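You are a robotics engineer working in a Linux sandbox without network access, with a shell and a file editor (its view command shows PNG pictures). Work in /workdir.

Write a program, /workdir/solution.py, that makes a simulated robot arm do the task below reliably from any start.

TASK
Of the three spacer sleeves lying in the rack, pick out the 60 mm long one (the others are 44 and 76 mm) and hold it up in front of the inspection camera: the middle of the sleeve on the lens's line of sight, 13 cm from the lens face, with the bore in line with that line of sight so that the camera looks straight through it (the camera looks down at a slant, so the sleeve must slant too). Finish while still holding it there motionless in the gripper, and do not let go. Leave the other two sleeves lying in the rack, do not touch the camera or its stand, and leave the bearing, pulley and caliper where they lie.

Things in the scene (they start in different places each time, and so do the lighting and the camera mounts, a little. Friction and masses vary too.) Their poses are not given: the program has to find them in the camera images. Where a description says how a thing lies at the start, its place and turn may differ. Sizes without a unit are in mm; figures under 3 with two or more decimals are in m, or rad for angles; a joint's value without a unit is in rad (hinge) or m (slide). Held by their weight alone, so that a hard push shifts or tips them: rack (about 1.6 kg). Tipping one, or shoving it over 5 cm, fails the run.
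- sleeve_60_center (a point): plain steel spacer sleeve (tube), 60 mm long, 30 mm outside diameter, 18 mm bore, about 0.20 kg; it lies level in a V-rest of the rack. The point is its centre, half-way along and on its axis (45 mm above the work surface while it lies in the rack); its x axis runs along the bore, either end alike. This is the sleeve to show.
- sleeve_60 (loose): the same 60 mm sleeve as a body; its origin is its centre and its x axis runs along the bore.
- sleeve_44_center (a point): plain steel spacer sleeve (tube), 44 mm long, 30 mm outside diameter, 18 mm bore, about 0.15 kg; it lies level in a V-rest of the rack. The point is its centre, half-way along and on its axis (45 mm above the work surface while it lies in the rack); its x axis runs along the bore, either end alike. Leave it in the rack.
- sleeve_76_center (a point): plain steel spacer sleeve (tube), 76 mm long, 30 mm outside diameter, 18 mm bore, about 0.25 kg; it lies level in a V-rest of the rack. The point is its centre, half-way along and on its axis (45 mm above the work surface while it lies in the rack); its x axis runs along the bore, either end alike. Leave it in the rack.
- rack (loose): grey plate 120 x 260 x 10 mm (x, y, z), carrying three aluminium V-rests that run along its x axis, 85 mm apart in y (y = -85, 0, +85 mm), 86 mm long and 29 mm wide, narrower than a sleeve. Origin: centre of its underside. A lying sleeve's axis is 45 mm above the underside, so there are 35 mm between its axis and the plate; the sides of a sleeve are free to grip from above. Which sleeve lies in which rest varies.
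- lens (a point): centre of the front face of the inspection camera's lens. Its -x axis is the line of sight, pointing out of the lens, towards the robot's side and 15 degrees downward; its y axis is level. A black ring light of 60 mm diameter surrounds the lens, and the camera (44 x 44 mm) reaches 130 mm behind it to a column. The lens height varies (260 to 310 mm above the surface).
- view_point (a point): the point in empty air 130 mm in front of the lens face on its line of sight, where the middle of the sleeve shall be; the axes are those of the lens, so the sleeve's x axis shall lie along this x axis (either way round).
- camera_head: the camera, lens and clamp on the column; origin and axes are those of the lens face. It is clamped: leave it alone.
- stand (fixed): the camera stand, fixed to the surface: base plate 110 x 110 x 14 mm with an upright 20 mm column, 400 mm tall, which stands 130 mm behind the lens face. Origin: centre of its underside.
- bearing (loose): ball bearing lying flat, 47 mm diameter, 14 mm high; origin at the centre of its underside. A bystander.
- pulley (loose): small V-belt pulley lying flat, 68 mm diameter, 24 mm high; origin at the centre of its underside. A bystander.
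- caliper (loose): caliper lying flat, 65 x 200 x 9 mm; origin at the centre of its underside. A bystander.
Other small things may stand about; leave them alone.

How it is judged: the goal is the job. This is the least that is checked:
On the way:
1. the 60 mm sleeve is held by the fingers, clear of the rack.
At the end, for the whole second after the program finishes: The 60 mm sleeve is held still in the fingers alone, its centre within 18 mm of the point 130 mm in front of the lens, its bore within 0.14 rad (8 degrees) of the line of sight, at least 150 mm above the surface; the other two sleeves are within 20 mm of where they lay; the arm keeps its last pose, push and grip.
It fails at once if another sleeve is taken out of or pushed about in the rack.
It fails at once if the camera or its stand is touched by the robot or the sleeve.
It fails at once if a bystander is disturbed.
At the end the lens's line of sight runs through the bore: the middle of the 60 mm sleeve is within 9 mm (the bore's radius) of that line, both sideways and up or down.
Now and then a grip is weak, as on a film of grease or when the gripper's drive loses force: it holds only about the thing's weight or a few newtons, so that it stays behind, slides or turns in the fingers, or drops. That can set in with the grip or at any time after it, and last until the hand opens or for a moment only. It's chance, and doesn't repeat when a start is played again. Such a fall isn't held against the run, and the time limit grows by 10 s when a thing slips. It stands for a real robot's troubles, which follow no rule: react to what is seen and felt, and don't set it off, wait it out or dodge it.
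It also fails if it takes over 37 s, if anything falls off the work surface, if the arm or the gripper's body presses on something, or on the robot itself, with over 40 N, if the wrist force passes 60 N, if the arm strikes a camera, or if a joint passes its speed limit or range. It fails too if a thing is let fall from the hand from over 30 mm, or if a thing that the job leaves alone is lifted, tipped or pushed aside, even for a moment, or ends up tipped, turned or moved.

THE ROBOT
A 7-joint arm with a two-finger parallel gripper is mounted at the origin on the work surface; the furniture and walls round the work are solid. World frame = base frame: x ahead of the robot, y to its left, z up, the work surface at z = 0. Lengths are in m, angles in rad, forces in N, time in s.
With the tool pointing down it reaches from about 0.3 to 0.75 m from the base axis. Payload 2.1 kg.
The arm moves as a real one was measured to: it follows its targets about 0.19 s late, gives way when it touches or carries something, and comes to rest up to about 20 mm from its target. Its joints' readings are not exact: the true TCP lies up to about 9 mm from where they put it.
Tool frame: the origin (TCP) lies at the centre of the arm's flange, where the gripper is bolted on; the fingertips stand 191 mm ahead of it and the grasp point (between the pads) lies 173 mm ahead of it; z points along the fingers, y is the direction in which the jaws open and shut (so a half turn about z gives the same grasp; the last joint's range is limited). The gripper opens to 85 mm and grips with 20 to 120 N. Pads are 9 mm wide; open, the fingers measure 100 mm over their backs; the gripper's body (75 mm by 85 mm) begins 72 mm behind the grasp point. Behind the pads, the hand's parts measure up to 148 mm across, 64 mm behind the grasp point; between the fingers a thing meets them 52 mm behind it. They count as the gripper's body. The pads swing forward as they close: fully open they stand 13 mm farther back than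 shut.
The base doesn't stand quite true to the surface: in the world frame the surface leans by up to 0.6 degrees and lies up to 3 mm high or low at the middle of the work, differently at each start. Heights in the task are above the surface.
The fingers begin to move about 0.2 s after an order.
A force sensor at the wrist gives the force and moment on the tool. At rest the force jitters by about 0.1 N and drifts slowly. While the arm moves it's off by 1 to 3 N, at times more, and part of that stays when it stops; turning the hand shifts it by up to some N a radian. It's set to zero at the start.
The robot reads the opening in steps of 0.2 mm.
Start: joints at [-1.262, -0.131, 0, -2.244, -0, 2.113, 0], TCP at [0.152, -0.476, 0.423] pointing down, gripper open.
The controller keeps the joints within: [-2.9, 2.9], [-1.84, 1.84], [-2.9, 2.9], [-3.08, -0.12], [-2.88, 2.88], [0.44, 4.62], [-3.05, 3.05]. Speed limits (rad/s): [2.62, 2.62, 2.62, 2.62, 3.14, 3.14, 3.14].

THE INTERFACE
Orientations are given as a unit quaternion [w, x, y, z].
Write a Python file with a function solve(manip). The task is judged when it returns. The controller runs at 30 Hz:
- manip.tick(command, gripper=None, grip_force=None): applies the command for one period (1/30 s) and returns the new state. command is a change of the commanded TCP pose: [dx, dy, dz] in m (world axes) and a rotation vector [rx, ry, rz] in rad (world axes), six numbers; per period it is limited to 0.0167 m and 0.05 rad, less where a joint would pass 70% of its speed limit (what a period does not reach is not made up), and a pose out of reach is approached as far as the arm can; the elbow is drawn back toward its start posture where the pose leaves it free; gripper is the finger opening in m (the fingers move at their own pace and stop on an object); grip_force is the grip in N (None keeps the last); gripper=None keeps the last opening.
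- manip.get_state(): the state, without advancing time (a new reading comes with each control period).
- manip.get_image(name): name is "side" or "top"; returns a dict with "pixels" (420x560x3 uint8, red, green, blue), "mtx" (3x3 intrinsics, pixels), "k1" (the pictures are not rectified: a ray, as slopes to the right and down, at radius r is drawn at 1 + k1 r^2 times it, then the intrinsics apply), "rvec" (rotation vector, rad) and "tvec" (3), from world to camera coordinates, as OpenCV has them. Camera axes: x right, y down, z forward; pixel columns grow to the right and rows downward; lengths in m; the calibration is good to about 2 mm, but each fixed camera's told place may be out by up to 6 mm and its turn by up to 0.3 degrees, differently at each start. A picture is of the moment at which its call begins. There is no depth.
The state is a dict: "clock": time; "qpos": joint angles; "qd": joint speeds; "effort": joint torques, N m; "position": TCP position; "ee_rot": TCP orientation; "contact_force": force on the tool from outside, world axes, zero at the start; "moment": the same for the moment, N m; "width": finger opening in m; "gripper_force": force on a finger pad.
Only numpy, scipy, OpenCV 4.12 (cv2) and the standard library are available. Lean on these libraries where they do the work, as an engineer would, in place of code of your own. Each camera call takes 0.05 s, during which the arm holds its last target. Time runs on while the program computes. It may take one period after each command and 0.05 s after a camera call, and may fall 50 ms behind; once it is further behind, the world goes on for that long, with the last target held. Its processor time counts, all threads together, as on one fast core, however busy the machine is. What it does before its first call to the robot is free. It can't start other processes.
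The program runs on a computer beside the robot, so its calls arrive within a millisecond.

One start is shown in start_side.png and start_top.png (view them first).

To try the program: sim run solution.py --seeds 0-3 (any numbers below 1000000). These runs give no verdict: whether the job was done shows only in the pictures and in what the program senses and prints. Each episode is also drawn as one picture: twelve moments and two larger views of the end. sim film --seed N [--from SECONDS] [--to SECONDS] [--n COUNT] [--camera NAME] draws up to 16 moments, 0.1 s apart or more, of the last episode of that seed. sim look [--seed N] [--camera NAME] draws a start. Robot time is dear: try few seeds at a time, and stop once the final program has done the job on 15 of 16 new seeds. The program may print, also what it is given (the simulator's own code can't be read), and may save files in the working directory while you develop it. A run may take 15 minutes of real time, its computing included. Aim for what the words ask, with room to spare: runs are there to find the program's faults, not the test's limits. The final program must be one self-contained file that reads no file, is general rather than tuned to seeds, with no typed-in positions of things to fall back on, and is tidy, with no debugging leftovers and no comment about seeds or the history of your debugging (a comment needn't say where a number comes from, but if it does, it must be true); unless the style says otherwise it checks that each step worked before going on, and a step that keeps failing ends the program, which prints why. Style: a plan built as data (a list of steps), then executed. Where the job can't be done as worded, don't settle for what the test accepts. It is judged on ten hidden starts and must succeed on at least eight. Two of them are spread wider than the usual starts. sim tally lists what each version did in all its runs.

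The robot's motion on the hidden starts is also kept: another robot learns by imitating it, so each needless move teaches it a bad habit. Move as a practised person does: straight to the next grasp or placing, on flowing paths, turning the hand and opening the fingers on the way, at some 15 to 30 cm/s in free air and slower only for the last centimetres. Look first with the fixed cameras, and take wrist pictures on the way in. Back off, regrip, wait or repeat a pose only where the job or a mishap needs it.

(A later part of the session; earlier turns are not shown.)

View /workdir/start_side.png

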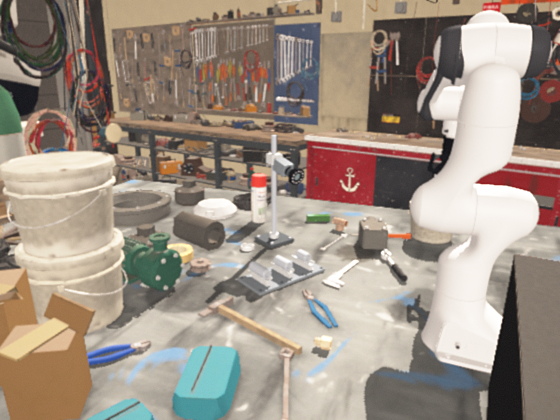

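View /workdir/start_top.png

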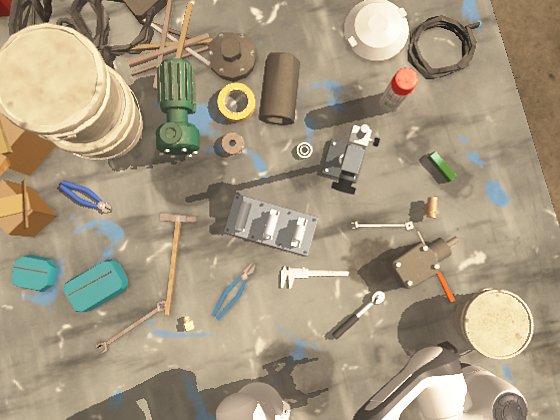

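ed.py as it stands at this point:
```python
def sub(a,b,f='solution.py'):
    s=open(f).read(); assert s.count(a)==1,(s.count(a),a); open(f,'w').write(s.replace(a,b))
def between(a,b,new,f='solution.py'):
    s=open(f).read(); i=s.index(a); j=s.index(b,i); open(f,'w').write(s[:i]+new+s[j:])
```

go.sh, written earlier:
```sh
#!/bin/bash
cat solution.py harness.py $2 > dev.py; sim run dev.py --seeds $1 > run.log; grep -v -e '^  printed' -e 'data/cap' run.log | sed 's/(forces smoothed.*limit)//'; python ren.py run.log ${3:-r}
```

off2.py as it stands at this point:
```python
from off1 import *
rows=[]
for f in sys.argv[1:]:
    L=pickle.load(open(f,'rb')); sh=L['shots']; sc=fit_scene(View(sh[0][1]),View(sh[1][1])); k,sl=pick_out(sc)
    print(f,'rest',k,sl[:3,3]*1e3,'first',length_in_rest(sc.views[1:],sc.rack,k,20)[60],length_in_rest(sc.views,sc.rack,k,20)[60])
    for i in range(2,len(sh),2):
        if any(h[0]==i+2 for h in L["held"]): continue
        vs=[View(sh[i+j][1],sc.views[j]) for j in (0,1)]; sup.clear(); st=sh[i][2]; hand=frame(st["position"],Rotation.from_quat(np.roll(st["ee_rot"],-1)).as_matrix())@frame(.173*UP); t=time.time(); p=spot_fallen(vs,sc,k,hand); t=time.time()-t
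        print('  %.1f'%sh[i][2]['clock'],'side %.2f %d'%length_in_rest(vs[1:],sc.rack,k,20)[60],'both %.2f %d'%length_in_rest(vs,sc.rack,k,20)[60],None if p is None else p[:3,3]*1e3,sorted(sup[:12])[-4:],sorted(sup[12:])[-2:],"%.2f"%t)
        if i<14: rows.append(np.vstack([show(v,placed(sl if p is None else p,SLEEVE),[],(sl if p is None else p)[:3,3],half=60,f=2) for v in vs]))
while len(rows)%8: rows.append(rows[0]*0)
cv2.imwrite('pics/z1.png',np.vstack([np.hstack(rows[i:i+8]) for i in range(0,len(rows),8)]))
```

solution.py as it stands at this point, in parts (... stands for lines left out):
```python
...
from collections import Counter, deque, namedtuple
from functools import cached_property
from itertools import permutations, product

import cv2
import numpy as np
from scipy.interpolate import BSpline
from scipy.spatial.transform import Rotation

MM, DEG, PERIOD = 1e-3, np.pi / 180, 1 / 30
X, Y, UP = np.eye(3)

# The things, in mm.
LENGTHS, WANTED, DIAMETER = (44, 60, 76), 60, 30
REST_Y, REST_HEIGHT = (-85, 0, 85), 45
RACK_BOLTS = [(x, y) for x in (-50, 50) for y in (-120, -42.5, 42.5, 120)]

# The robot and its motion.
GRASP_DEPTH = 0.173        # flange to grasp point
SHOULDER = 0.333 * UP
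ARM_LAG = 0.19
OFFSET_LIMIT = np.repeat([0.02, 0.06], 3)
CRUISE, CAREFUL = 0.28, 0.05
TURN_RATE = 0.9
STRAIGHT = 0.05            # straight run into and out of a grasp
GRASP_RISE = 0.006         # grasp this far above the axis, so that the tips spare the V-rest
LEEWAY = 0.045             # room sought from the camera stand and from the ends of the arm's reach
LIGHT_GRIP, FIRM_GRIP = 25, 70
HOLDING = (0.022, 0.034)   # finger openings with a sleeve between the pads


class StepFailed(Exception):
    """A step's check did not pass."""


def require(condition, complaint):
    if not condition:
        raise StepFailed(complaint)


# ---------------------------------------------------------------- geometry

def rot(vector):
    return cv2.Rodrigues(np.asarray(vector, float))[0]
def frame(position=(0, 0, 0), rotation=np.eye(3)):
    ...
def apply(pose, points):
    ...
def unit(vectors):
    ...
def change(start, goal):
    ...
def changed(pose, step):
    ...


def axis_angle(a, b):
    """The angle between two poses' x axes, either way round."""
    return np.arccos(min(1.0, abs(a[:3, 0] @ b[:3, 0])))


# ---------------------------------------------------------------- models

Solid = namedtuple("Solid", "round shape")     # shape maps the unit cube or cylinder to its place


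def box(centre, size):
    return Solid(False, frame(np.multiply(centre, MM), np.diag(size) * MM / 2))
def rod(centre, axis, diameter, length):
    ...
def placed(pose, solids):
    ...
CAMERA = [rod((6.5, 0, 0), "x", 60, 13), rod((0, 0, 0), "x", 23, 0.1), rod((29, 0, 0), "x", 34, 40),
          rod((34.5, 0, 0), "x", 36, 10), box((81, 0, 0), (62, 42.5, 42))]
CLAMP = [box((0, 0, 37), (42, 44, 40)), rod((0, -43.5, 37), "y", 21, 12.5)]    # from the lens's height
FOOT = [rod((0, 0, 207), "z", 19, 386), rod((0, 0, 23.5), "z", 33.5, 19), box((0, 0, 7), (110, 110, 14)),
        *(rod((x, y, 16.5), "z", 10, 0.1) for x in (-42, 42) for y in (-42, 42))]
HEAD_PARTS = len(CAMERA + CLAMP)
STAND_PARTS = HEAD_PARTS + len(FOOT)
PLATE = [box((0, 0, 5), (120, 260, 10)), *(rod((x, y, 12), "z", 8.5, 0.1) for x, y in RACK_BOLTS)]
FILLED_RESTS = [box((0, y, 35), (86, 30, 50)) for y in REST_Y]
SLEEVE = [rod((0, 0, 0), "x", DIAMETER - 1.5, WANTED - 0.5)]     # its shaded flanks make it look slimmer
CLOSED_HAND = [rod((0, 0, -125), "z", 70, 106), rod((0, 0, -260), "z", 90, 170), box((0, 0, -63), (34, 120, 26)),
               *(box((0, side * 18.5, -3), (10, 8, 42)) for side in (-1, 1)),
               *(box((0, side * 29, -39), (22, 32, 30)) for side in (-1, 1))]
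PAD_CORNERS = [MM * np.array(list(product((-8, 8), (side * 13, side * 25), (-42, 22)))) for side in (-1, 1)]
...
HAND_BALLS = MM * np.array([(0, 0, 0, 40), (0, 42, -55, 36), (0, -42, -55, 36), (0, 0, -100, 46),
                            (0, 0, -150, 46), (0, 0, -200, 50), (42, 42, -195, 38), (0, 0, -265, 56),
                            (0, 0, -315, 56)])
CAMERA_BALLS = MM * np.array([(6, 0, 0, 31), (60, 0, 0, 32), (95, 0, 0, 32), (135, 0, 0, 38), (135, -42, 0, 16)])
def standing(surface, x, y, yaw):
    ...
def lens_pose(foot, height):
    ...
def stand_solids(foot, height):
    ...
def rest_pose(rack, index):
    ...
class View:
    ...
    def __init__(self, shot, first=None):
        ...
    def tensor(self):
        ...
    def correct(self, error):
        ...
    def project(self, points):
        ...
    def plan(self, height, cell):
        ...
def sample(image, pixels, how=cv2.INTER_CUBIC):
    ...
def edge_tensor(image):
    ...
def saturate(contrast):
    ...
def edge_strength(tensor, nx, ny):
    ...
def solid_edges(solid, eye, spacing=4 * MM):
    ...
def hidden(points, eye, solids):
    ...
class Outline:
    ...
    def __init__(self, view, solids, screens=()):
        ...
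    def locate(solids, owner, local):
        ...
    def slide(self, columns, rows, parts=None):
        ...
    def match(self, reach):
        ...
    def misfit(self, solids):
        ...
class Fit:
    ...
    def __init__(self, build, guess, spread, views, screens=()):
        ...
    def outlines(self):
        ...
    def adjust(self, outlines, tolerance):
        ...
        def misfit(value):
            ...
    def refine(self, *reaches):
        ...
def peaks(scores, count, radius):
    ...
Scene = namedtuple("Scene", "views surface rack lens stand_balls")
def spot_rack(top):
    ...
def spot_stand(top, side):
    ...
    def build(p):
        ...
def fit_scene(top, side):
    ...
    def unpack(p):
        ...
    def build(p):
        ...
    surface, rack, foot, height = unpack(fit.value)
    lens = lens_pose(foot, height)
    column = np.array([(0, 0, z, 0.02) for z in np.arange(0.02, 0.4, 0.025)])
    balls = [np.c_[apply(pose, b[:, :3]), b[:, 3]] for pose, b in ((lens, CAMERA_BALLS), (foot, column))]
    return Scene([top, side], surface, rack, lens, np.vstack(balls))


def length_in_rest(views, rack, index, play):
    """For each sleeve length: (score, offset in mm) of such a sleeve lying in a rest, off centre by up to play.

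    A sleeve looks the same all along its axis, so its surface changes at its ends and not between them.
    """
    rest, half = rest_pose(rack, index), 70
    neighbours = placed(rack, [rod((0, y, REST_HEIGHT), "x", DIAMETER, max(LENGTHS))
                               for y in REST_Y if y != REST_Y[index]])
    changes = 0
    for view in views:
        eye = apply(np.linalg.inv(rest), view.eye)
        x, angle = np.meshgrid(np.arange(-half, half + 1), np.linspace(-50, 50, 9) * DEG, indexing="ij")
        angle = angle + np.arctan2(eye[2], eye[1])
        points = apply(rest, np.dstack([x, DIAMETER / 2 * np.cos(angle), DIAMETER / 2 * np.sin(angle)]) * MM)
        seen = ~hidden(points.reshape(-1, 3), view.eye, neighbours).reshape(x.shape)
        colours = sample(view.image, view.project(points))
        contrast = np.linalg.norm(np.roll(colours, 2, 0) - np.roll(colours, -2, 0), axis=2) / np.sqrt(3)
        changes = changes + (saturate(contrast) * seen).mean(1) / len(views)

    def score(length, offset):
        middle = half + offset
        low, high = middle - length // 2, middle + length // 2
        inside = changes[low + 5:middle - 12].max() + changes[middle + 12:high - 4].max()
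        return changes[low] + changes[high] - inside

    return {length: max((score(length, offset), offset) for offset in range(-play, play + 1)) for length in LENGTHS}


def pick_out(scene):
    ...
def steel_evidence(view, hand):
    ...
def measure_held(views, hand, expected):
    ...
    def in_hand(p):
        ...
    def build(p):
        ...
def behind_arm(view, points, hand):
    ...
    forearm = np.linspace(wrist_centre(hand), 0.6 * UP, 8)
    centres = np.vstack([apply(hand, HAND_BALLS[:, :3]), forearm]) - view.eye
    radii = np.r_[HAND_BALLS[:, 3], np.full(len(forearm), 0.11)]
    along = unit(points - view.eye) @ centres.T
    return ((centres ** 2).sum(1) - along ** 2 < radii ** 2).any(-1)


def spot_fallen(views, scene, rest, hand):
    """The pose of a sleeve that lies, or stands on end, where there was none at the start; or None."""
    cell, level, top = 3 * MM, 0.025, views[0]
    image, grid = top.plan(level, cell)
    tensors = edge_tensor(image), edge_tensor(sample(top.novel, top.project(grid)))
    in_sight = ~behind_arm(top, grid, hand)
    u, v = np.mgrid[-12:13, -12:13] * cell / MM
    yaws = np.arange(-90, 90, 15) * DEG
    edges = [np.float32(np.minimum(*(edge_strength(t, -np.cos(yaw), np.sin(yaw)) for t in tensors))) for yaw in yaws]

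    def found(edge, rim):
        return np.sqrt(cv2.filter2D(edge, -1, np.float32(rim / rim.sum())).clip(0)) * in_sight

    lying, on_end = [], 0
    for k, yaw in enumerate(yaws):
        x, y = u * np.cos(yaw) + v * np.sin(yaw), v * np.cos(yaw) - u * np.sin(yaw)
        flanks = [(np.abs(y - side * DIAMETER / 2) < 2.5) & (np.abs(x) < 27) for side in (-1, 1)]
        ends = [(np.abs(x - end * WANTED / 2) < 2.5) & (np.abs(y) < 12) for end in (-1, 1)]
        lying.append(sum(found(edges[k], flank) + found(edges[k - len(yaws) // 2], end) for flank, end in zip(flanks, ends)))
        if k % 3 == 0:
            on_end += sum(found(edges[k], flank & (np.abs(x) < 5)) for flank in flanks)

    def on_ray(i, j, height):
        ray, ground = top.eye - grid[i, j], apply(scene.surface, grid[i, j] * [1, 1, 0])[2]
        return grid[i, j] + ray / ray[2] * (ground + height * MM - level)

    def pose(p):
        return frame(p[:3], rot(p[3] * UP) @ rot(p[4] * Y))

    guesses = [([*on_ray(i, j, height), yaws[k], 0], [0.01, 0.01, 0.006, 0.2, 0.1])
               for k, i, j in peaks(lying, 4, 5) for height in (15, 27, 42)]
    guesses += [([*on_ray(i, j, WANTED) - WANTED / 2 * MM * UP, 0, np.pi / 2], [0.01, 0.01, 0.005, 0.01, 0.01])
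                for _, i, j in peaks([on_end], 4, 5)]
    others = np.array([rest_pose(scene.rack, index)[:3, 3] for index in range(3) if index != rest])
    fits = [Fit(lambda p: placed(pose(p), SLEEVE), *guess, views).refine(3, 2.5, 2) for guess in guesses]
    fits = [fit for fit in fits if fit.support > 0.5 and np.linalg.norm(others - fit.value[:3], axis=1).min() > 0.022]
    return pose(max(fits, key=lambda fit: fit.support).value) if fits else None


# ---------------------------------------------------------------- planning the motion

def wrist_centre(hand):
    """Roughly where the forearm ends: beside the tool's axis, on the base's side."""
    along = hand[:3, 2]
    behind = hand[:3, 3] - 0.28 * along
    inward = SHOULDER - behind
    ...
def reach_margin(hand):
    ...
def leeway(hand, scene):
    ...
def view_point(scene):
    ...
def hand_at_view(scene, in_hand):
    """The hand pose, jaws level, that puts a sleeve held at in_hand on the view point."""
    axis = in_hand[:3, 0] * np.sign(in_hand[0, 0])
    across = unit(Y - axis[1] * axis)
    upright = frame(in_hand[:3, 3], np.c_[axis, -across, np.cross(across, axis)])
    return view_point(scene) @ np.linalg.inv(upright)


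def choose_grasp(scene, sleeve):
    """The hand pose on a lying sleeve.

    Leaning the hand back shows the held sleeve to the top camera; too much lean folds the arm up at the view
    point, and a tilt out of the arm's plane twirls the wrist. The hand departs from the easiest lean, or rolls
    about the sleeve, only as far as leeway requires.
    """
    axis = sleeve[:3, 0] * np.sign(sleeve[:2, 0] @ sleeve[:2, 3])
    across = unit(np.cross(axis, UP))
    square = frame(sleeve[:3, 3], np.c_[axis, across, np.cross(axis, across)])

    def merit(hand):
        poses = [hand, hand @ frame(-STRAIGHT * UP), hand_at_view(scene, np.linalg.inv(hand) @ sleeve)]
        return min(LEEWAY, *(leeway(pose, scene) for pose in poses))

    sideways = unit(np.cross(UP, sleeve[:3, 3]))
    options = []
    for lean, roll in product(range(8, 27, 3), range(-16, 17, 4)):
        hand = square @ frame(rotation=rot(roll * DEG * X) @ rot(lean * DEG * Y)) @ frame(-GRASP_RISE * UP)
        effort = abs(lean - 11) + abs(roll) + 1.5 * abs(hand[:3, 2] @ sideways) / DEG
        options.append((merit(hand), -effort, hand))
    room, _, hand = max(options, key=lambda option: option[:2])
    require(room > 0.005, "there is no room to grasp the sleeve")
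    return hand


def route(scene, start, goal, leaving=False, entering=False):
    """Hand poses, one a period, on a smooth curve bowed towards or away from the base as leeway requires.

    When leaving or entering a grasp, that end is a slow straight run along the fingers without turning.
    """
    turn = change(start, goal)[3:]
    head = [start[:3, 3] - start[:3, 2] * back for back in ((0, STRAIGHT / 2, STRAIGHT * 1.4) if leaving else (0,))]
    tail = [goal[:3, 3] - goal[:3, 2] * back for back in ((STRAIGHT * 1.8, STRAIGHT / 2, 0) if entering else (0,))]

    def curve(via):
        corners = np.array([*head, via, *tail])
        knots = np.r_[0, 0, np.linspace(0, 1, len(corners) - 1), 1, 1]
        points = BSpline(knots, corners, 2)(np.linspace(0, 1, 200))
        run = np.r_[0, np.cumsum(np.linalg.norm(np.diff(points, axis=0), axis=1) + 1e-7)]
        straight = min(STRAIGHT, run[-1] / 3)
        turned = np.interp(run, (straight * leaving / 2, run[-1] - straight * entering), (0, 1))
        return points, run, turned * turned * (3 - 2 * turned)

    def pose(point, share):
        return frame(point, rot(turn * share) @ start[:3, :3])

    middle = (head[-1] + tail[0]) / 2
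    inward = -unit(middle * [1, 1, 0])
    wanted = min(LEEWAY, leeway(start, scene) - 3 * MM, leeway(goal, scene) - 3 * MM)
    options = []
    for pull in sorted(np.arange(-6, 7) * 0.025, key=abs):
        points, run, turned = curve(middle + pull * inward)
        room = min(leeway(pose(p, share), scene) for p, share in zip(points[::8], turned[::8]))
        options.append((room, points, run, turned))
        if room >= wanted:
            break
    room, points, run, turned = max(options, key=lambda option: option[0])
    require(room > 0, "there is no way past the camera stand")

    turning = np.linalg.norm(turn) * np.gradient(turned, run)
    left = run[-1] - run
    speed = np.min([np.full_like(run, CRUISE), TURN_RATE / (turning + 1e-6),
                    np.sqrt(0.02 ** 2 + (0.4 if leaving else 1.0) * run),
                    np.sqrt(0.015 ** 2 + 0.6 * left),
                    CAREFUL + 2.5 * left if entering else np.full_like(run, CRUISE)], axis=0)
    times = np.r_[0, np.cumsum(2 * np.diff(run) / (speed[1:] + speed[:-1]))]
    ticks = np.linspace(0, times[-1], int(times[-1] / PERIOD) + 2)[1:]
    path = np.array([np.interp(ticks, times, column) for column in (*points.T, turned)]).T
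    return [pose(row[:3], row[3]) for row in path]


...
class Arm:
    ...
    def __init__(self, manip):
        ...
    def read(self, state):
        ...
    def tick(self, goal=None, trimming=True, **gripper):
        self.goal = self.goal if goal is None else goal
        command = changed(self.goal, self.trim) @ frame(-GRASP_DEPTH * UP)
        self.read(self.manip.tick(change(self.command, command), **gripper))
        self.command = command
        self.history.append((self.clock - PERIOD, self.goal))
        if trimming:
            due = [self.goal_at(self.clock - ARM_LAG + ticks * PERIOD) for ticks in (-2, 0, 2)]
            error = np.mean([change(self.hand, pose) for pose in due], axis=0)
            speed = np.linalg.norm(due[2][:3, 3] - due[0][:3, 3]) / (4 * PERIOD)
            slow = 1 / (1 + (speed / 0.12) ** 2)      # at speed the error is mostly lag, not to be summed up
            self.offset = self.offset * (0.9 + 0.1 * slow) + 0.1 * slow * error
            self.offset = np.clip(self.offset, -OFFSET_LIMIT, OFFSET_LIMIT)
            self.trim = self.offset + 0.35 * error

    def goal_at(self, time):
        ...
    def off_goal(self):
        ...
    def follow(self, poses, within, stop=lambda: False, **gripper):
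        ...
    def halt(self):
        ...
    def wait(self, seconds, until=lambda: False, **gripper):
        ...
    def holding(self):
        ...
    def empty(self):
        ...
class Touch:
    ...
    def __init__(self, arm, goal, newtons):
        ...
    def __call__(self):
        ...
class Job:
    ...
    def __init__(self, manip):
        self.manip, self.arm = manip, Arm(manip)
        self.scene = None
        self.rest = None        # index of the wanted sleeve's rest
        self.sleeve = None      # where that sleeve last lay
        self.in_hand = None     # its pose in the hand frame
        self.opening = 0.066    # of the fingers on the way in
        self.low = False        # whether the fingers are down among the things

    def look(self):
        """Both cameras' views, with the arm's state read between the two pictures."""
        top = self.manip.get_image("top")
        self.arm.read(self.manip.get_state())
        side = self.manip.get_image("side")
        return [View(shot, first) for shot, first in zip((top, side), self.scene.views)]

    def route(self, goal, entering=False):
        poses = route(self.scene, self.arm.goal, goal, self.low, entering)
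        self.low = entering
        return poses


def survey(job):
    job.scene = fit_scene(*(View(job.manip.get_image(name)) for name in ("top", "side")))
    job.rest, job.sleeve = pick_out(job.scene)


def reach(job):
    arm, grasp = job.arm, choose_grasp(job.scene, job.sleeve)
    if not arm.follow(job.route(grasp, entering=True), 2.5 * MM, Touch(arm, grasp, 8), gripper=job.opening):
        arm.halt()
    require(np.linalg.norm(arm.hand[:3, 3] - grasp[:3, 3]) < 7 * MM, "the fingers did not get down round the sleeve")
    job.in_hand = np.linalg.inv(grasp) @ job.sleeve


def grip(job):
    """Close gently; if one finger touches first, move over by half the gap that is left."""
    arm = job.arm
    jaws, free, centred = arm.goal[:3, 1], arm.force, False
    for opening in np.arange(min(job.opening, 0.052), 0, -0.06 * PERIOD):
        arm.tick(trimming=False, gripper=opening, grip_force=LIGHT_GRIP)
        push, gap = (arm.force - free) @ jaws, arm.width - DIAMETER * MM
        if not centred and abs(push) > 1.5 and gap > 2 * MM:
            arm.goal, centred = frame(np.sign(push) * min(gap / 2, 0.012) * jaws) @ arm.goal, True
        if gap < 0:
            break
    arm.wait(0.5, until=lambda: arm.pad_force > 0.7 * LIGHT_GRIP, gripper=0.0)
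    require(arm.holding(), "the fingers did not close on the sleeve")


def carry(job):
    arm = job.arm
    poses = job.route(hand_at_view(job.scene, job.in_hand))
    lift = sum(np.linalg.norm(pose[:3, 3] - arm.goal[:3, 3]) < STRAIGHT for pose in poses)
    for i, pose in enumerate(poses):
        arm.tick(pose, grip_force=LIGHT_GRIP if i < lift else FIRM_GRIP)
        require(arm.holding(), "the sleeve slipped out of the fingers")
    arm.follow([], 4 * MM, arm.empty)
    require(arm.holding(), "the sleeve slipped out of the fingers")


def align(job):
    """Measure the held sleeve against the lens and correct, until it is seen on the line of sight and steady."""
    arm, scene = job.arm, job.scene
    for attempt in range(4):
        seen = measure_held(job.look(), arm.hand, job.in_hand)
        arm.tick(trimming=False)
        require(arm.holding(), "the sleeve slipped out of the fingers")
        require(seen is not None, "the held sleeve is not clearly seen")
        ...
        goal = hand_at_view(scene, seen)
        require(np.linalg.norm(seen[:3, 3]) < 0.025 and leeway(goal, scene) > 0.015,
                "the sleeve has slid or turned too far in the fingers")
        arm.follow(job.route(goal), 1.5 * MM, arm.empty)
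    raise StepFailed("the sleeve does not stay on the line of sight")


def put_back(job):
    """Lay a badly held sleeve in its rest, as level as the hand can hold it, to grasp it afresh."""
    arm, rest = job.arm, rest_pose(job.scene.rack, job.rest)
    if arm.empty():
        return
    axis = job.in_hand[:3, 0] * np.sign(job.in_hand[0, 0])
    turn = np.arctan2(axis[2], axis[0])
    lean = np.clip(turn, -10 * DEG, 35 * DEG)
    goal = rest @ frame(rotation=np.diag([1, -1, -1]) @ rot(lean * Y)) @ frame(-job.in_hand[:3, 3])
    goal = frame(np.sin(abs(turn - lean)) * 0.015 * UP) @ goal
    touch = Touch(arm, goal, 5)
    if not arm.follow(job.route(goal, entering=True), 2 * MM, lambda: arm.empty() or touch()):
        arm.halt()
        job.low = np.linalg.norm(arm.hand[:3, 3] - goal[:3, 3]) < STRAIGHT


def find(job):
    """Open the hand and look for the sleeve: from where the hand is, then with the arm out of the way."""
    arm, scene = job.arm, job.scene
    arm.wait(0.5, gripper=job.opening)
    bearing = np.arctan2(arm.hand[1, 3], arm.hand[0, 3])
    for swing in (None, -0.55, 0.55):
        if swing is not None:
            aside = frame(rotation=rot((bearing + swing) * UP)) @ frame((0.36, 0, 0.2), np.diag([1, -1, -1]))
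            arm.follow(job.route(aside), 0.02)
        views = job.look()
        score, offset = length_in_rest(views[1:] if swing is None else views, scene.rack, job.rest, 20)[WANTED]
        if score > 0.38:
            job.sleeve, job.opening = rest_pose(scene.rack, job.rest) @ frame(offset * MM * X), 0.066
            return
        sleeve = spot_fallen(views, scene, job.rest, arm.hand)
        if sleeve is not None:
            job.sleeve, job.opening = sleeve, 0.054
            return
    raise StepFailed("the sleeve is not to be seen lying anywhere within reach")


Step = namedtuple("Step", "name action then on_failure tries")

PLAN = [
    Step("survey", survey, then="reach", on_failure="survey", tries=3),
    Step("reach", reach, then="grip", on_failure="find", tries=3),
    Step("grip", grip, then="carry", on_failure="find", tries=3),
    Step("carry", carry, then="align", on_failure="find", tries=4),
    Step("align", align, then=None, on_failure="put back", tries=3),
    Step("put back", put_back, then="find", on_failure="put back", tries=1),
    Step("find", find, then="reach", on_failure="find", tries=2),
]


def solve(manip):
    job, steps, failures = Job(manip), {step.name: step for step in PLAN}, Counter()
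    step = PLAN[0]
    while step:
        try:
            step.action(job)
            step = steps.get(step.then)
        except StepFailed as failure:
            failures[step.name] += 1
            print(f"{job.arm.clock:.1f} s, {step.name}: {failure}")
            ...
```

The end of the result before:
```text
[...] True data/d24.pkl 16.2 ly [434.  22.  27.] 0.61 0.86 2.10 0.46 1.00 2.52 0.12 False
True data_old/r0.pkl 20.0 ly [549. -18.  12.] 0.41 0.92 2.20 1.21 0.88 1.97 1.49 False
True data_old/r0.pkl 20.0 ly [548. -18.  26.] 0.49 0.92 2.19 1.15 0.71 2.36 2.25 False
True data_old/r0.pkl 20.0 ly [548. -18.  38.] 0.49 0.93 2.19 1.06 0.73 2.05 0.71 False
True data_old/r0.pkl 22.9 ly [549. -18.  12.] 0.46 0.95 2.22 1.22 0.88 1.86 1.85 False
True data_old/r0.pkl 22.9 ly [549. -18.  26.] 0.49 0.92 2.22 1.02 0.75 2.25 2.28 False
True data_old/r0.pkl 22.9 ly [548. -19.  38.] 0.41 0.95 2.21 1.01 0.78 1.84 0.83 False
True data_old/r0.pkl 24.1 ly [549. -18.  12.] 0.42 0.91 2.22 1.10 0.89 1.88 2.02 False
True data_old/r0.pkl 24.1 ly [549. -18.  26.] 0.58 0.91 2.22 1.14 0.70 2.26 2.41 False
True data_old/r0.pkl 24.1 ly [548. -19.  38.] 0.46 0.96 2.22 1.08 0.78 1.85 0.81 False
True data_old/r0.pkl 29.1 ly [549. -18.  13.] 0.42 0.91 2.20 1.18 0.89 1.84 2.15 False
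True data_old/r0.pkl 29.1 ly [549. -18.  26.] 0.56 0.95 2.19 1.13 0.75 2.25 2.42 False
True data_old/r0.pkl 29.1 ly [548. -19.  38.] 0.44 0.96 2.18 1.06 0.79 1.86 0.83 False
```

```bash
cd /workdir; python - <<'E'
from ed import *
sub('''GRASP_RISE = 0.006         # grasp this far above the axis, so that the tips spare the V-rest
''','')
sub("LIGHT_GRIP, FIRM_GRIP = 25, 70\nHOLDING = (0.022, 0.034)   # finger openings with a sleeve between the pads\n",
"""LIGHT_GRIP, FIRM_GRIP = 25, 70
ON_SLEEVE = (0.0272, 0.032)    # openings with the light grip on a sleeve; on a bare V-rest it is less
HOLDING = (0.022, 0.034)       # openings with a sleeve between the pads at any grip
HEAVY = 12                     # a pull, in N, that no sleeve's weight explains

# How to grasp: the opening on the way in, and the grasp point's height above the sleeve's centre.
Pinch = namedtuple("Pinch", "opening rise")
FROM_REST = Pinch(0.066, 0.009)      # high, so that the tips spare the V-rest
FROM_FLAT = Pinch(0.056, 0.004)
FROM_END = Pinch(0.066, 0.012)
""")
sub('''def length_in_rest(views''','''def facing_side(view, pose, along):
    """Points on the side that a sleeve turns to a camera: a row for each place along its axis, in mm."""
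    eye = apply(np.linalg.inv(pose), view.eye)
    x, angle = np.meshgrid(along, np.linspace(-50, 50, 9) * DEG + np.arctan2(eye[2], eye[1]), indexing="ij")
    return apply(pose, np.dstack([x, DIAMETER / 2 * np.cos(angle), DIAMETER / 2 * np.sin(angle)]) * MM)


def length_in_rest(views''')
between('        eye = apply(np.linalg.inv(rest)','        colours = sample(view.image, view.project(points))','''        points = facing_side(view, rest, np.arange(-half, half + 1))
        seen = ~hidden(points.reshape(-1, 3), view.eye, neighbours).reshape(points.shape[:2])
''')
sub('''def spot_fallen(''','''def looks_like_sleeve(view, pose):
    """Whether what is seen at a pose is new, is no shadow, and looks the same all along the axis."""
    pixels = view.project(facing_side(view, pose, np.arange(-24, 25, 4)))
    colours, novel = sample(view.image, pixels), sample(view.novel, pixels)
    uneven = np.median(np.abs(colours - np.median(colours, axis=0)).max(2))
    return (np.abs(novel).max(2) > 12).mean() > 0.8 and np.median(novel) > -45 and uneven < 10


def spot_fallen(''')
between('    others = np.array([rest_pose','# ---------------------------------------------------------------- planning','''    fits = [Fit(lambda p: placed(pose(p), SLEEVE), *guess, views).refine(3, 2.5, 2) for guess in guesses]
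    for fit in sorted((fit for fit in fits if fit.support > 0.42), key=lambda fit: -fit.support):
        sleeve = pose(fit.value)
        rests = [rest_pose(scene.rack, index) for index in range(3)]
        in_rest = any(np.linalg.norm(change(r, sleeve)[:3]) < 0.022 and axis_angle(r, sleeve) < 15 * DEG for r in rests)
        if not in_rest and all(looks_like_sleeve(view, sleeve) for view in (views[1:] if is_on_end(sleeve) else views)):
            return sleeve
    return None


''')
sub("def spot_fallen(views, scene, rest, hand):","def spot_fallen(views, scene, hand):")
sub('''# ---------------------------------------------------------------- models''','''def is_on_end(sleeve):
    return abs(sleeve[2, 0]) > 0.7


# ---------------------------------------------------------------- models''')
sub("def choose_grasp(scene, sleeve):","def choose_grasp(scene, sleeve, rise):")
sub("frame(-GRASP_RISE * UP)","frame(-rise * UP)")
sub('''def route(scene''','''def choose_toppling(scene, sleeve, rise):
    """Two hand poses: on a sleeve that stands on end, and tilted so far that it lies down when let go."""
    bearing, point = np.arctan2(sleeve[1, 3], sleeve[0, 3]), sleeve[:3, 3] + rise * UP
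    options = [[frame(point + lift * UP, rot((bearing + yaw * DEG) * UP) @ DOWN @ rot(lean * DEG * Y))
                for lift, lean in ((0, 10), (0.004, -32))] for yaw in (0, 30, -30, 60, -60, 90, -90)]

    def merit(poses):
        return min(LEEWAY, *(leeway(pose @ frame(-back * UP), scene) for pose in poses for back in (0, 2 * STRAIGHT)))

    poses = max(options, key=merit)
    require(merit(poses) > 0.005, "there is no room to lay the sleeve down")
    return poses


def fingers_fit(scene, hand, opening):
    """Whether the open fingertips stay out of the V-rests."""
    tips = np.array([(0, side * (opening / 2 + 0.004), 0.012) for side in (-1, 1)])
    tips = apply(np.linalg.inv(scene.rack) @ hand, tips) / MM
    return not any(abs(x) < 48 and abs(y - rest) < 18 and z < 60 for x, y, z in tips for rest in REST_Y)


def route(scene''')
sub("X, Y, UP = np.eye(3)\n","X, Y, UP = np.eye(3)\nDOWN = np.diag([1, -1, -1])     # the hand pointing straight down\n")
between('    head = [start','\n    def curve','''    straight = min(STRAIGHT, np.linalg.norm(goal[:3, 3] - start[:3, 3]) / 3)
    head = [start[:3, 3] - start[:3, 2] * straight * back for back in ((0, 0.5, 1.4) if leaving else (0,))]
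    tail = [goal[:3, 3] - goal[:3, 2] * straight * back for back in ((1.8, 0.5, 0) if entering else (0,))]
''')
sub("        straight = min(STRAIGHT, run[-1] / 3)\n","")
sub('''    wanted = min(LEEWAY, leeway(start, scene) - 3 * MM, leeway(goal, scene) - 3 * MM)''','''    wanted = min(LEEWAY, leeway(start, scene) - 5 * MM, leeway(goal, scene) - 5 * MM)''')
sub('''require(room > 0, "there is no way past the camera stand")''','''require(room >= min(wanted, 5 * MM), "there is no way past the camera stand")''')
sub('''            self.offset = self.offset * (0.9 + 0.1 * slow) + 0.1 * slow * error
            self.offset = np.clip(self.offset, -OFFSET_LIMIT, OFFSET_LIMIT)
''','''            summed = self.offset * (0.9 + 0.1 * slow) + 0.1 * slow * error
            self.offset = np.clip(summed, -OFFSET_LIMIT, OFFSET_LIMIT)
            self.command = changed(self.command, self.offset - summed)     # the excess: steps the controller cut short
''')
sub("OFFSET_LIMIT = np.repeat([0.02, 0.06], 3)","OFFSET_LIMIT = np.repeat([0.016, 0.04], 3)     # the most that friction and sag account for")
between('        self.sleeve = None ','    def look','''        self.sleeve = None      # where that sleeve last lay
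        self.pinch = FROM_REST  # how to grasp it there
        self.in_hand = None     # its pose in the hand frame
        self.unloaded = None    # the wrist force just before gripping

''')
between('    def route(self','def survey','''    def route(self, goal, **ends):
        return route(self.scene, self.arm.goal, goal, **ends)

    def descend(self, grasp):
        arm = self.arm
        require(fingers_fit(self.scene, grasp, self.pinch.opening), "the sleeve lies too close beside a V-rest to grasp")
        if not arm.follow(self.route(grasp, entering=True), 2.5 * MM, Touch(arm, grasp, 8), gripper=self.pinch.opening):
            arm.halt()
        require(np.linalg.norm(change(arm.hand, grasp)[:3]) < 7 * MM, "the fingers did not get down round the sleeve")


''')
between('def reach(job)','def grip','''def reach(job):
    grasp = choose_grasp(job.scene, job.sleeve, job.pinch.rise)
    job.descend(grasp)
    job.in_hand = np.linalg.inv(grasp) @ job.sleeve


''')
sub("    jaws, free, centred = arm.goal[:3, 1], arm.force, False\n    for opening in np.arange(min(job.opening, 0.052), 0,","    jaws, job.unloaded, centred = arm.goal[:3, 1], arm.force, False\n    for opening in np.arange(0.052, 0,")
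sub("(arm.force - free) @ jaws","(arm.force - job.unloaded) @ jaws")
sub('require(arm.holding(), "the fingers did not close','require(ON_SLEEVE[0] < arm.width < ON_SLEEVE[1], "the fingers did not close')
between('def carry(job)','def align','''def carry(job):
    """Lift with the light grip, then grip firmly and swing to the view point."""
    arm, start = job.arm, job.arm.goal
    for pose in job.route(hand_at_view(job.scene, job.in_hand), leaving=True):
        lifting = np.linalg.norm(pose[:3, 3] - start[:3, 3]) < STRAIGHT
        arm.tick(pose, grip_force=LIGHT_GRIP if lifting else FIRM_GRIP)
        require(arm.holding(), "the sleeve slipped out of the fingers")
        if lifting and (job.unloaded - arm.force)[2] > HEAVY:
            arm.halt()
            raise StepFailed("the fingers have caught on the rack")
    require(arm.follow([], 4 * MM, arm.empty), "the sleeve slipped out of the fingers")


''')
between('def put_back','Step = namedtuple','''def put_back(job):
    """Lay a badly held sleeve in its rest, as level as the hand can hold it, to grasp it afresh."""
    arm, rest = job.arm, rest_pose(job.scene.rack, job.rest)
    if arm.empty():
        return
    axis = job.in_hand[:3, 0] * np.sign(job.in_hand[0, 0])
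    turn = np.arctan2(axis[2], axis[0])
    options = []
    for lean, roll in product(np.arange(-20, 17, 4) * DEG, np.array([0, 8, -8, 16, -16]) * DEG):
        level = rest @ frame(rotation=DOWN @ rot(roll * X) @ rot(lean * Y)) @ frame(-job.in_hand[:3, 3])
        goal = frame(np.sin(abs(turn - lean)) * 0.015 * UP) @ level
        options.append((min(leeway(goal, job.scene), 0.025), -abs(turn - lean) - abs(roll), goal))
    goal = max(options, key=lambda option: option[:2])[2]
    touch = Touch(arm, goal, 5)
    if not arm.follow(job.route(goal, entering=True), 2 * MM, lambda: arm.empty() or touch()):
        arm.halt()
    job.pinch = FROM_REST


def find(job):
    """Open the hand and look for the sleeve: from just above, then with the arm swung out of the way."""
    arm, scene = job.arm, job.scene
    arm.wait(0.5, gripper=job.pinch.opening)
    bearing, rise = np.arctan2(arm.goal[1, 3], arm.goal[0, 3]), (0.12 - arm.goal[2, 3]) / -arm.goal[2, 2]
    if rise > 0.01:
        arm.follow(job.route(arm.goal @ frame(-rise * UP)), 0.02)
    for swing in (None, -0.55, 0.55):
        if swing is not None:
            arm.follow(job.route(frame(rotation=rot((bearing + swing) * UP)) @ frame((0.36, 0, 0.2), DOWN)), 0.02)
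        views = job.look()
        rest = rest_pose(scene.rack, job.rest)
        useful = views[1:] if behind_arm(views[0], rest[:3, 3], arm.hand) else views
        score, offset = length_in_rest(useful, scene.rack, job.rest, 20)[WANTED]
        if score > 0.36:
            job.sleeve, job.pinch = rest @ frame(offset * MM * X), FROM_REST
            return
        job.sleeve = spot_fallen(views, scene, arm.hand)
        if job.sleeve is not None:
            job.pinch = FROM_END if is_on_end(job.sleeve) else FROM_FLAT
            return
    raise StepFailed("the sleeve is not to be seen anywhere within reach")


def lay_flat(job):
    """If the sleeve stands on end, tilt it over and find it again."""
    if is_on_end(job.sleeve):
        grasp, tilted = choose_toppling(job.scene, job.sleeve, job.pinch.rise)
        job.descend(grasp)
        grip(job)
        job.arm.follow(job.route(changed(tilted, change(grasp, job.arm.goal))), 4 * MM)
        find(job)
        require(not is_on_end(job.sleeve), "the sleeve still stands on end")


''')
between('    Step("put back"',']\n\n\ndef solve','''    # Only after a mishap:
    Step("put back", put_back, then="find", on_failure="put back", tries=1),
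    Step("find", find, then="lay flat", on_failure="find", tries=2),
    Step("lay flat", lay_flat, then="reach", on_failure="find", tries=2),
''')
E
sed -i 's/spot_fallen(vs,sc,k,hand)/spot_fallen(vs,sc,hand)/' off2.py; OMP_NUM_THREADS=1 python off2.py data/d2[0-5].pkl data_old/r[0-3].pkl | cut -c1-75; ./go.sh 20,23,26,27,28,29 inj_drop.py d
```

```text
data/d20.pkl rest 2 [612.6  18.8  45.2] first (np.float64(0.293563363340398
  7.8 side -0.01 -6 both 0.22 8 None [0.27, 0.31, 0.34, 0.39] [0.2, 0.25] 1
  10.4 side 0.01 -6 both 0.23 8 [ 478.3 -227.4   33.4] [0.27, 0.28, 0.39, 0
  13.3 side 0.02 -6 both 0.22 8 [ 478.3 -227.5   33.1] [0.29, 0.29, 0.29, 0
  14.4 side -0.01 -6 both 0.23 8 [ 478.3 -227.4   33. ] [0.25, 0.29, 0.29, 
  16.6 side 0.02 -6 both 0.23 8 [ 478.2 -227.3   33.8] [0.32, 0.32, 0.34, 0
  19.5 side 0.01 -6 both 0.23 8 None [0.31, 0.32, 0.34, 0.39] [0.37, 0.41] 
data/d21.pkl rest 1 [623.3 -49.1  43. ] first (np.float64(0.437798293981832
  6.4 side 0.39 7 both 0.37 2 None [0.27, 0.27, 0.27, 0.29] [0.2, 0.24] 1.7
data/d22.pkl rest 0 [548.9 -64.3  43.8] first (np.float64(0.794056383248695
  7.2 side 0.12 -12 both 0.18 -13 [ 444.2 -190.2   17.2] [0.42, 0.44, 0.67,
data/d23.pkl rest 0 [527.7 -22.9  44.3] first (np.float64(0.505854195995382
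  7.4 side -0.01 -3 both 0.21 10 [ 512.4 -113.3   17. ] [0.37, 0.42, 0.76, 
  19.0 side -0.12 -5 both 0.10 4 None [0.17, 0.19, 0.2, 0.24] [0.19, 0.25] 
  22.6 side 0.46 2 both 0.59 5 None [0.19, 0.22, 0.24, 0.24] [0.14, 0.29] 1
  26.0 side 0.12 2 both 0.24 4 None [0.24, 0.31, 0.31, 0.32] [0.19, 0.19] 1
  29.1 side 0.49 3 both 0.62 5 None [0.24, 0.25, 0.27, 0.29] [0.19, 0.24] 1
  32.6 side 0.12 2 both 0.26 3 None [0.25, 0.25, 0.32, 0.39] [0.12, 0.2] 1.
  35.7 side 0.48 3 both 0.60 6 None [0.19, 0.22, 0.27, 0.29] [0.15, 0.27] 1
data/d24.pkl rest 1 [468.1  73.3  44.9] first (np.float64(0.704315205299178
  6.9 side 0.24 -5 both 0.24 11 None [0.29, 0.31, 0.31, 0.36] [0.22, 0.26] 
  9.6 side 0.24 -4 both 0.24 11 [433.6  21.9  27.3] [0.29, 0.34, 0.36, 0.53
  12.7 side 0.23 -5 both 0.23 11 [433.6  21.9  27. ] [0.39, 0.42, 0.44, 0.5
  13.9 side 0.23 -5 both 0.25 11 [433.6  21.7  27. ] [0.39, 0.39, 0.49, 0.5
  16.2 side 0.24 -5 both 0.21 11 [433.5  21.8  27.2] [0.33, 0.36, 0.41, 0.6
  18.7 side 0.27 0 both 0.17 1 None [0.42, 0.46, 0.51, 0.58] [0.27, 0.46] 1
data/d25.pkl rest 2 [459.2 157.   44. ] first (np.float64(0.778728205249324
  6.6 side 0.72 1 both 0.61 -1 None [0.15, 0.22, 0.25, 0.31] [0.17, 0.46] 1
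data_old/r0.pkl rest 0 [508.2 -75.2  43.5] first (np.float64(0.603493856705
  4.9 side 0.26 6 both 0.25 2 None [0.24, 0.31, 0.32, 0.34] [0.12, 0.24] 1.
  8.4 side 0.65 4 both 0.63 4 None [0.36, 0.36, 0.39, 0.41] [0.17, 0.19] 1.
  11.8 side 0.19 -1 both 0.24 1 None [0.29, 0.32, 0.37, 0.39] [0.14, 0.29] 
  17.0 side -0.03 -11 both 0.12 4 None [0.44, 0.49, 0.53, 0.68] [0.24, 0.34
  20.0 side 0.11 15 both 0.16 18 None [0.41, 0.42, 0.49, 0.49] [0.36, 0.4] 
  22.9 side 0.14 17 both 0.19 18 None [0.45, 0.46, 0.49, 0.51] [0.33, 0.41]
  24.1 side 0.12 17 both 0.18 18 None [0.42, 0.46, 0.47, 0.58] [0.27, 0.34]
  26.2 side 0.12 11 both 0.17 18 None [0.29, 0.34, 0.34, 0.41] [0.27, 0.36]
  29.1 side 0.09 12 both 0.18 18 None [0.42, 0.44, 0.46, 0.56] [0.4, 0.41] 
data_old/r1.pkl rest 2 [463.3  60.   44.9] first (np.float64(0.571041831141
  5.2 side -0.16 -6 both 0.01 0 None [0.25, 0.27, 0.31, 0.36] [0.19, 0.27] 
  8.2 side 0.55 -2 both 0.50 0 None [0.24, 0.25, 0.25, 0.29] [0.14, 0.24] 1
  11.5 side -0.12 -6 both 0.01 -2 None [0.27, 0.28, 0.29, 0.32] [0.21, 0.32
  14.5 side 0.60 -2 both 0.49 0 None [0.22, 0.22, 0.24, 0.41] [0.17, 0.24] 
data_old/r2.pkl rest 2 [641.1  59.9  44.8] first (np.float64(0.589517445921
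  5.6 side 0.17 -3 both 0.10 -3 None [0.42, 0.45, 0.46, 0.51] [0.37, 0.39] 
  12.0 side 0.60 1 both 0.23 1 None [0.37, 0.44, 0.49, 0.53] [0.25, 0.47] 1
data_old/r3.pkl rest 1 [469.2  59.6  43.4] first (np.float64(0.782592034221
  5.6 side 0.21 1 both 0.04 0 None [0.22, 0.24, 0.29, 0.31] [0.14, 0.15] 1.
  8.7 side 0.76 2 both 0.68 0 None [0.27, 0.34, 0.34, 0.44] [0.14, 0.2] 1.4
  12.1 side 0.14 2 both -0.01 0 None [0.17, 0.2, 0.24, 0.26] [0.08, 0.19] 1
  17.2 side 0.78 2 both 0.70 0 None [0.31, 0.36, 0.37, 0.51] [0.22, 0.24] 1
seed 20: stopped at 15.17 s: the arm or the gripper's body pressed on something with over 40 N (arm wrist1 on camera_head_c4) (15.17 s, 1.76 s of it while the program computed)
  peaks : {'wrist_N': 8.37, 'joint_speed': 0.52}
    drop at tick 50
    7.0 s, carry: the sleeve slipped out of the fingers
    survey@0.0 reach@0.0 grip@4.2 carry@4.9 find@7.0 lay flat@9.9
seed 23: ran (25.17 s, 4.01 s of it while the program computed)
  peaks : {'wrist_N': 17.36, 'joint_speed': 0.35}
    drop at tick 50
    6.9 s, carry: the sleeve slipped out of the fingers
    10.9 s, carry: the fingers have caught on the rack
    12.4 s, reach: the sleeve lies too close beside a V-rest to grasp
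      22.4 held [ 1.4 -1.1  6.6] turn 3.7 err [ 0.3  0.1 -5.1] 3.5 deg
      23.6 held [ 3.  -0.   7.7] turn 0.9 err [ 0.4 -2.1  0. ] 0.9 deg
    23.9 s: holding the 60 mm sleeve on the line of sight.
    survey@0.0 reach@0.0 grip@4.1 carry@4.8 find@6.9 lay flat@7.4 reach@7.4 grip@10.0 carry@10.7 find@10.9 lay flat@12.4 reach@12.4 find@12.4 lay flat@16.4 reach@16.4 grip@19.4 carry@20.1 align@22.4
seed 26: ran (28.47 s, 5.24 s of it while the program computed)
  peaks : {'wrist_N': 54.11, 'joint_speed': 0.33}
    drop at tick 24
    5.9 s, carry: the sleeve slipped out of the fingers
    11.8 s, reach: the fingers did not get down round the sleeve
    19.7 s, reach: the fingers did not get down round the sleeve
    27.2 s, reach: the fingers did not get down round the sleeve
    Stopped: 'reach' keeps failing.
    survey@0.0 reach@0.0 grip@4.0 carry@4.7 find@5.9 lay flat@9.1 reach@9.1 find@11.8 lay flat@16.5 reach@16.5 find@19.7 lay flat@24.2 reach@24.2
seed 27: ran (14.31 s, 3.67 s of it while the program computed)
  peaks : {'wrist_N': 6.13, 'joint_speed': 0.26}
    drop at tick 24
    6.1 s, carry: the sleeve slipped out of the fingers
    9.1 s, reach: the sleeve lies too close beside a V-rest to grasp
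    10.5 s, reach: the sleeve lies too close beside a V-rest to grasp
    12.2 s, reach: the sleeve lies too close beside a V-rest to grasp
    Stopped: 'reach' keeps failing.
    survey@0.0 reach@0.0 grip@4.2 carry@4.9 find@6.1 lay flat@9.1 reach@9.1 find@9.1 lay flat@10.5 reach@10.5 find@10.5 lay flat@12.2 reach@12.2
seed 28: ran (24.92 s, 1.86 s of it while the program computed)
  peaks : {'wrist_N': 8.08, 'joint_speed': 0.25}
    drop at tick 24
    5.9 s, carry: the sleeve slipped out of the fingers
    8.7 s, grip: the fingers did not close on the sleeve
    16.3 s, grip: the fingers did not close on the sleeve
    23.6 s, grip: the fingers did not close on the sleeve
    Stopped: 'grip' keeps failing.
    survey@0.0 reach@0.0 grip@4.0 carry@4.6 find@5.9 lay flat@6.4 reach@6.4 grip@8.0 find@8.7 lay flat@13.1 reach@13.1 grip@15.6 find@16.3 lay flat@20.4 reach@20.4 grip@22.9
seed 29: ran (24.13 s, 2.87 s of it while the program computed)
  peaks : {'wrist_N': 15.28, 'joint_speed': 0.46}
    drop at tick 36
    6.4 s, carry: the sleeve slipped out of the fingers
    10.6 s, carry: the fingers have caught on the rack
      21.5 held [-0.3 -5.9  8.6] turn 1.6 err [-1.4  2.6 -4.1] 1.9 deg
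      22.7 held [ 0.2 -5.8  9. ] turn 0.8 err [ 0.2 -0.  -0.1] 0.9 deg
    22.8 s: holding the 60 mm sleeve on the line of sight.
    survey@0.0 reach@0.0 grip@4.1 carry@4.8 find@6.4 lay flat@6.9 reach@6.9 grip@9.3 carry@10.0 find@10.6 lay flat@14.6 reach@14.6 grip@18.0 carry@18.7 align@21.4
seed 20 drawn, picture: /workdir/pics/film_53_20.png
seed 23 drawn, picture: /workdir/pics/film_53_23.png
seed 26 drawn, picture: /workdir/pics/film_53_26.png
seed 27 drawn, picture: /workdir/pics/film_53_27.png
seed 28 drawn, picture: /workdir/pics/film_53_28.png
seed 29 drawn, picture: /workdir/pics/film_53_29.png
6 run
```

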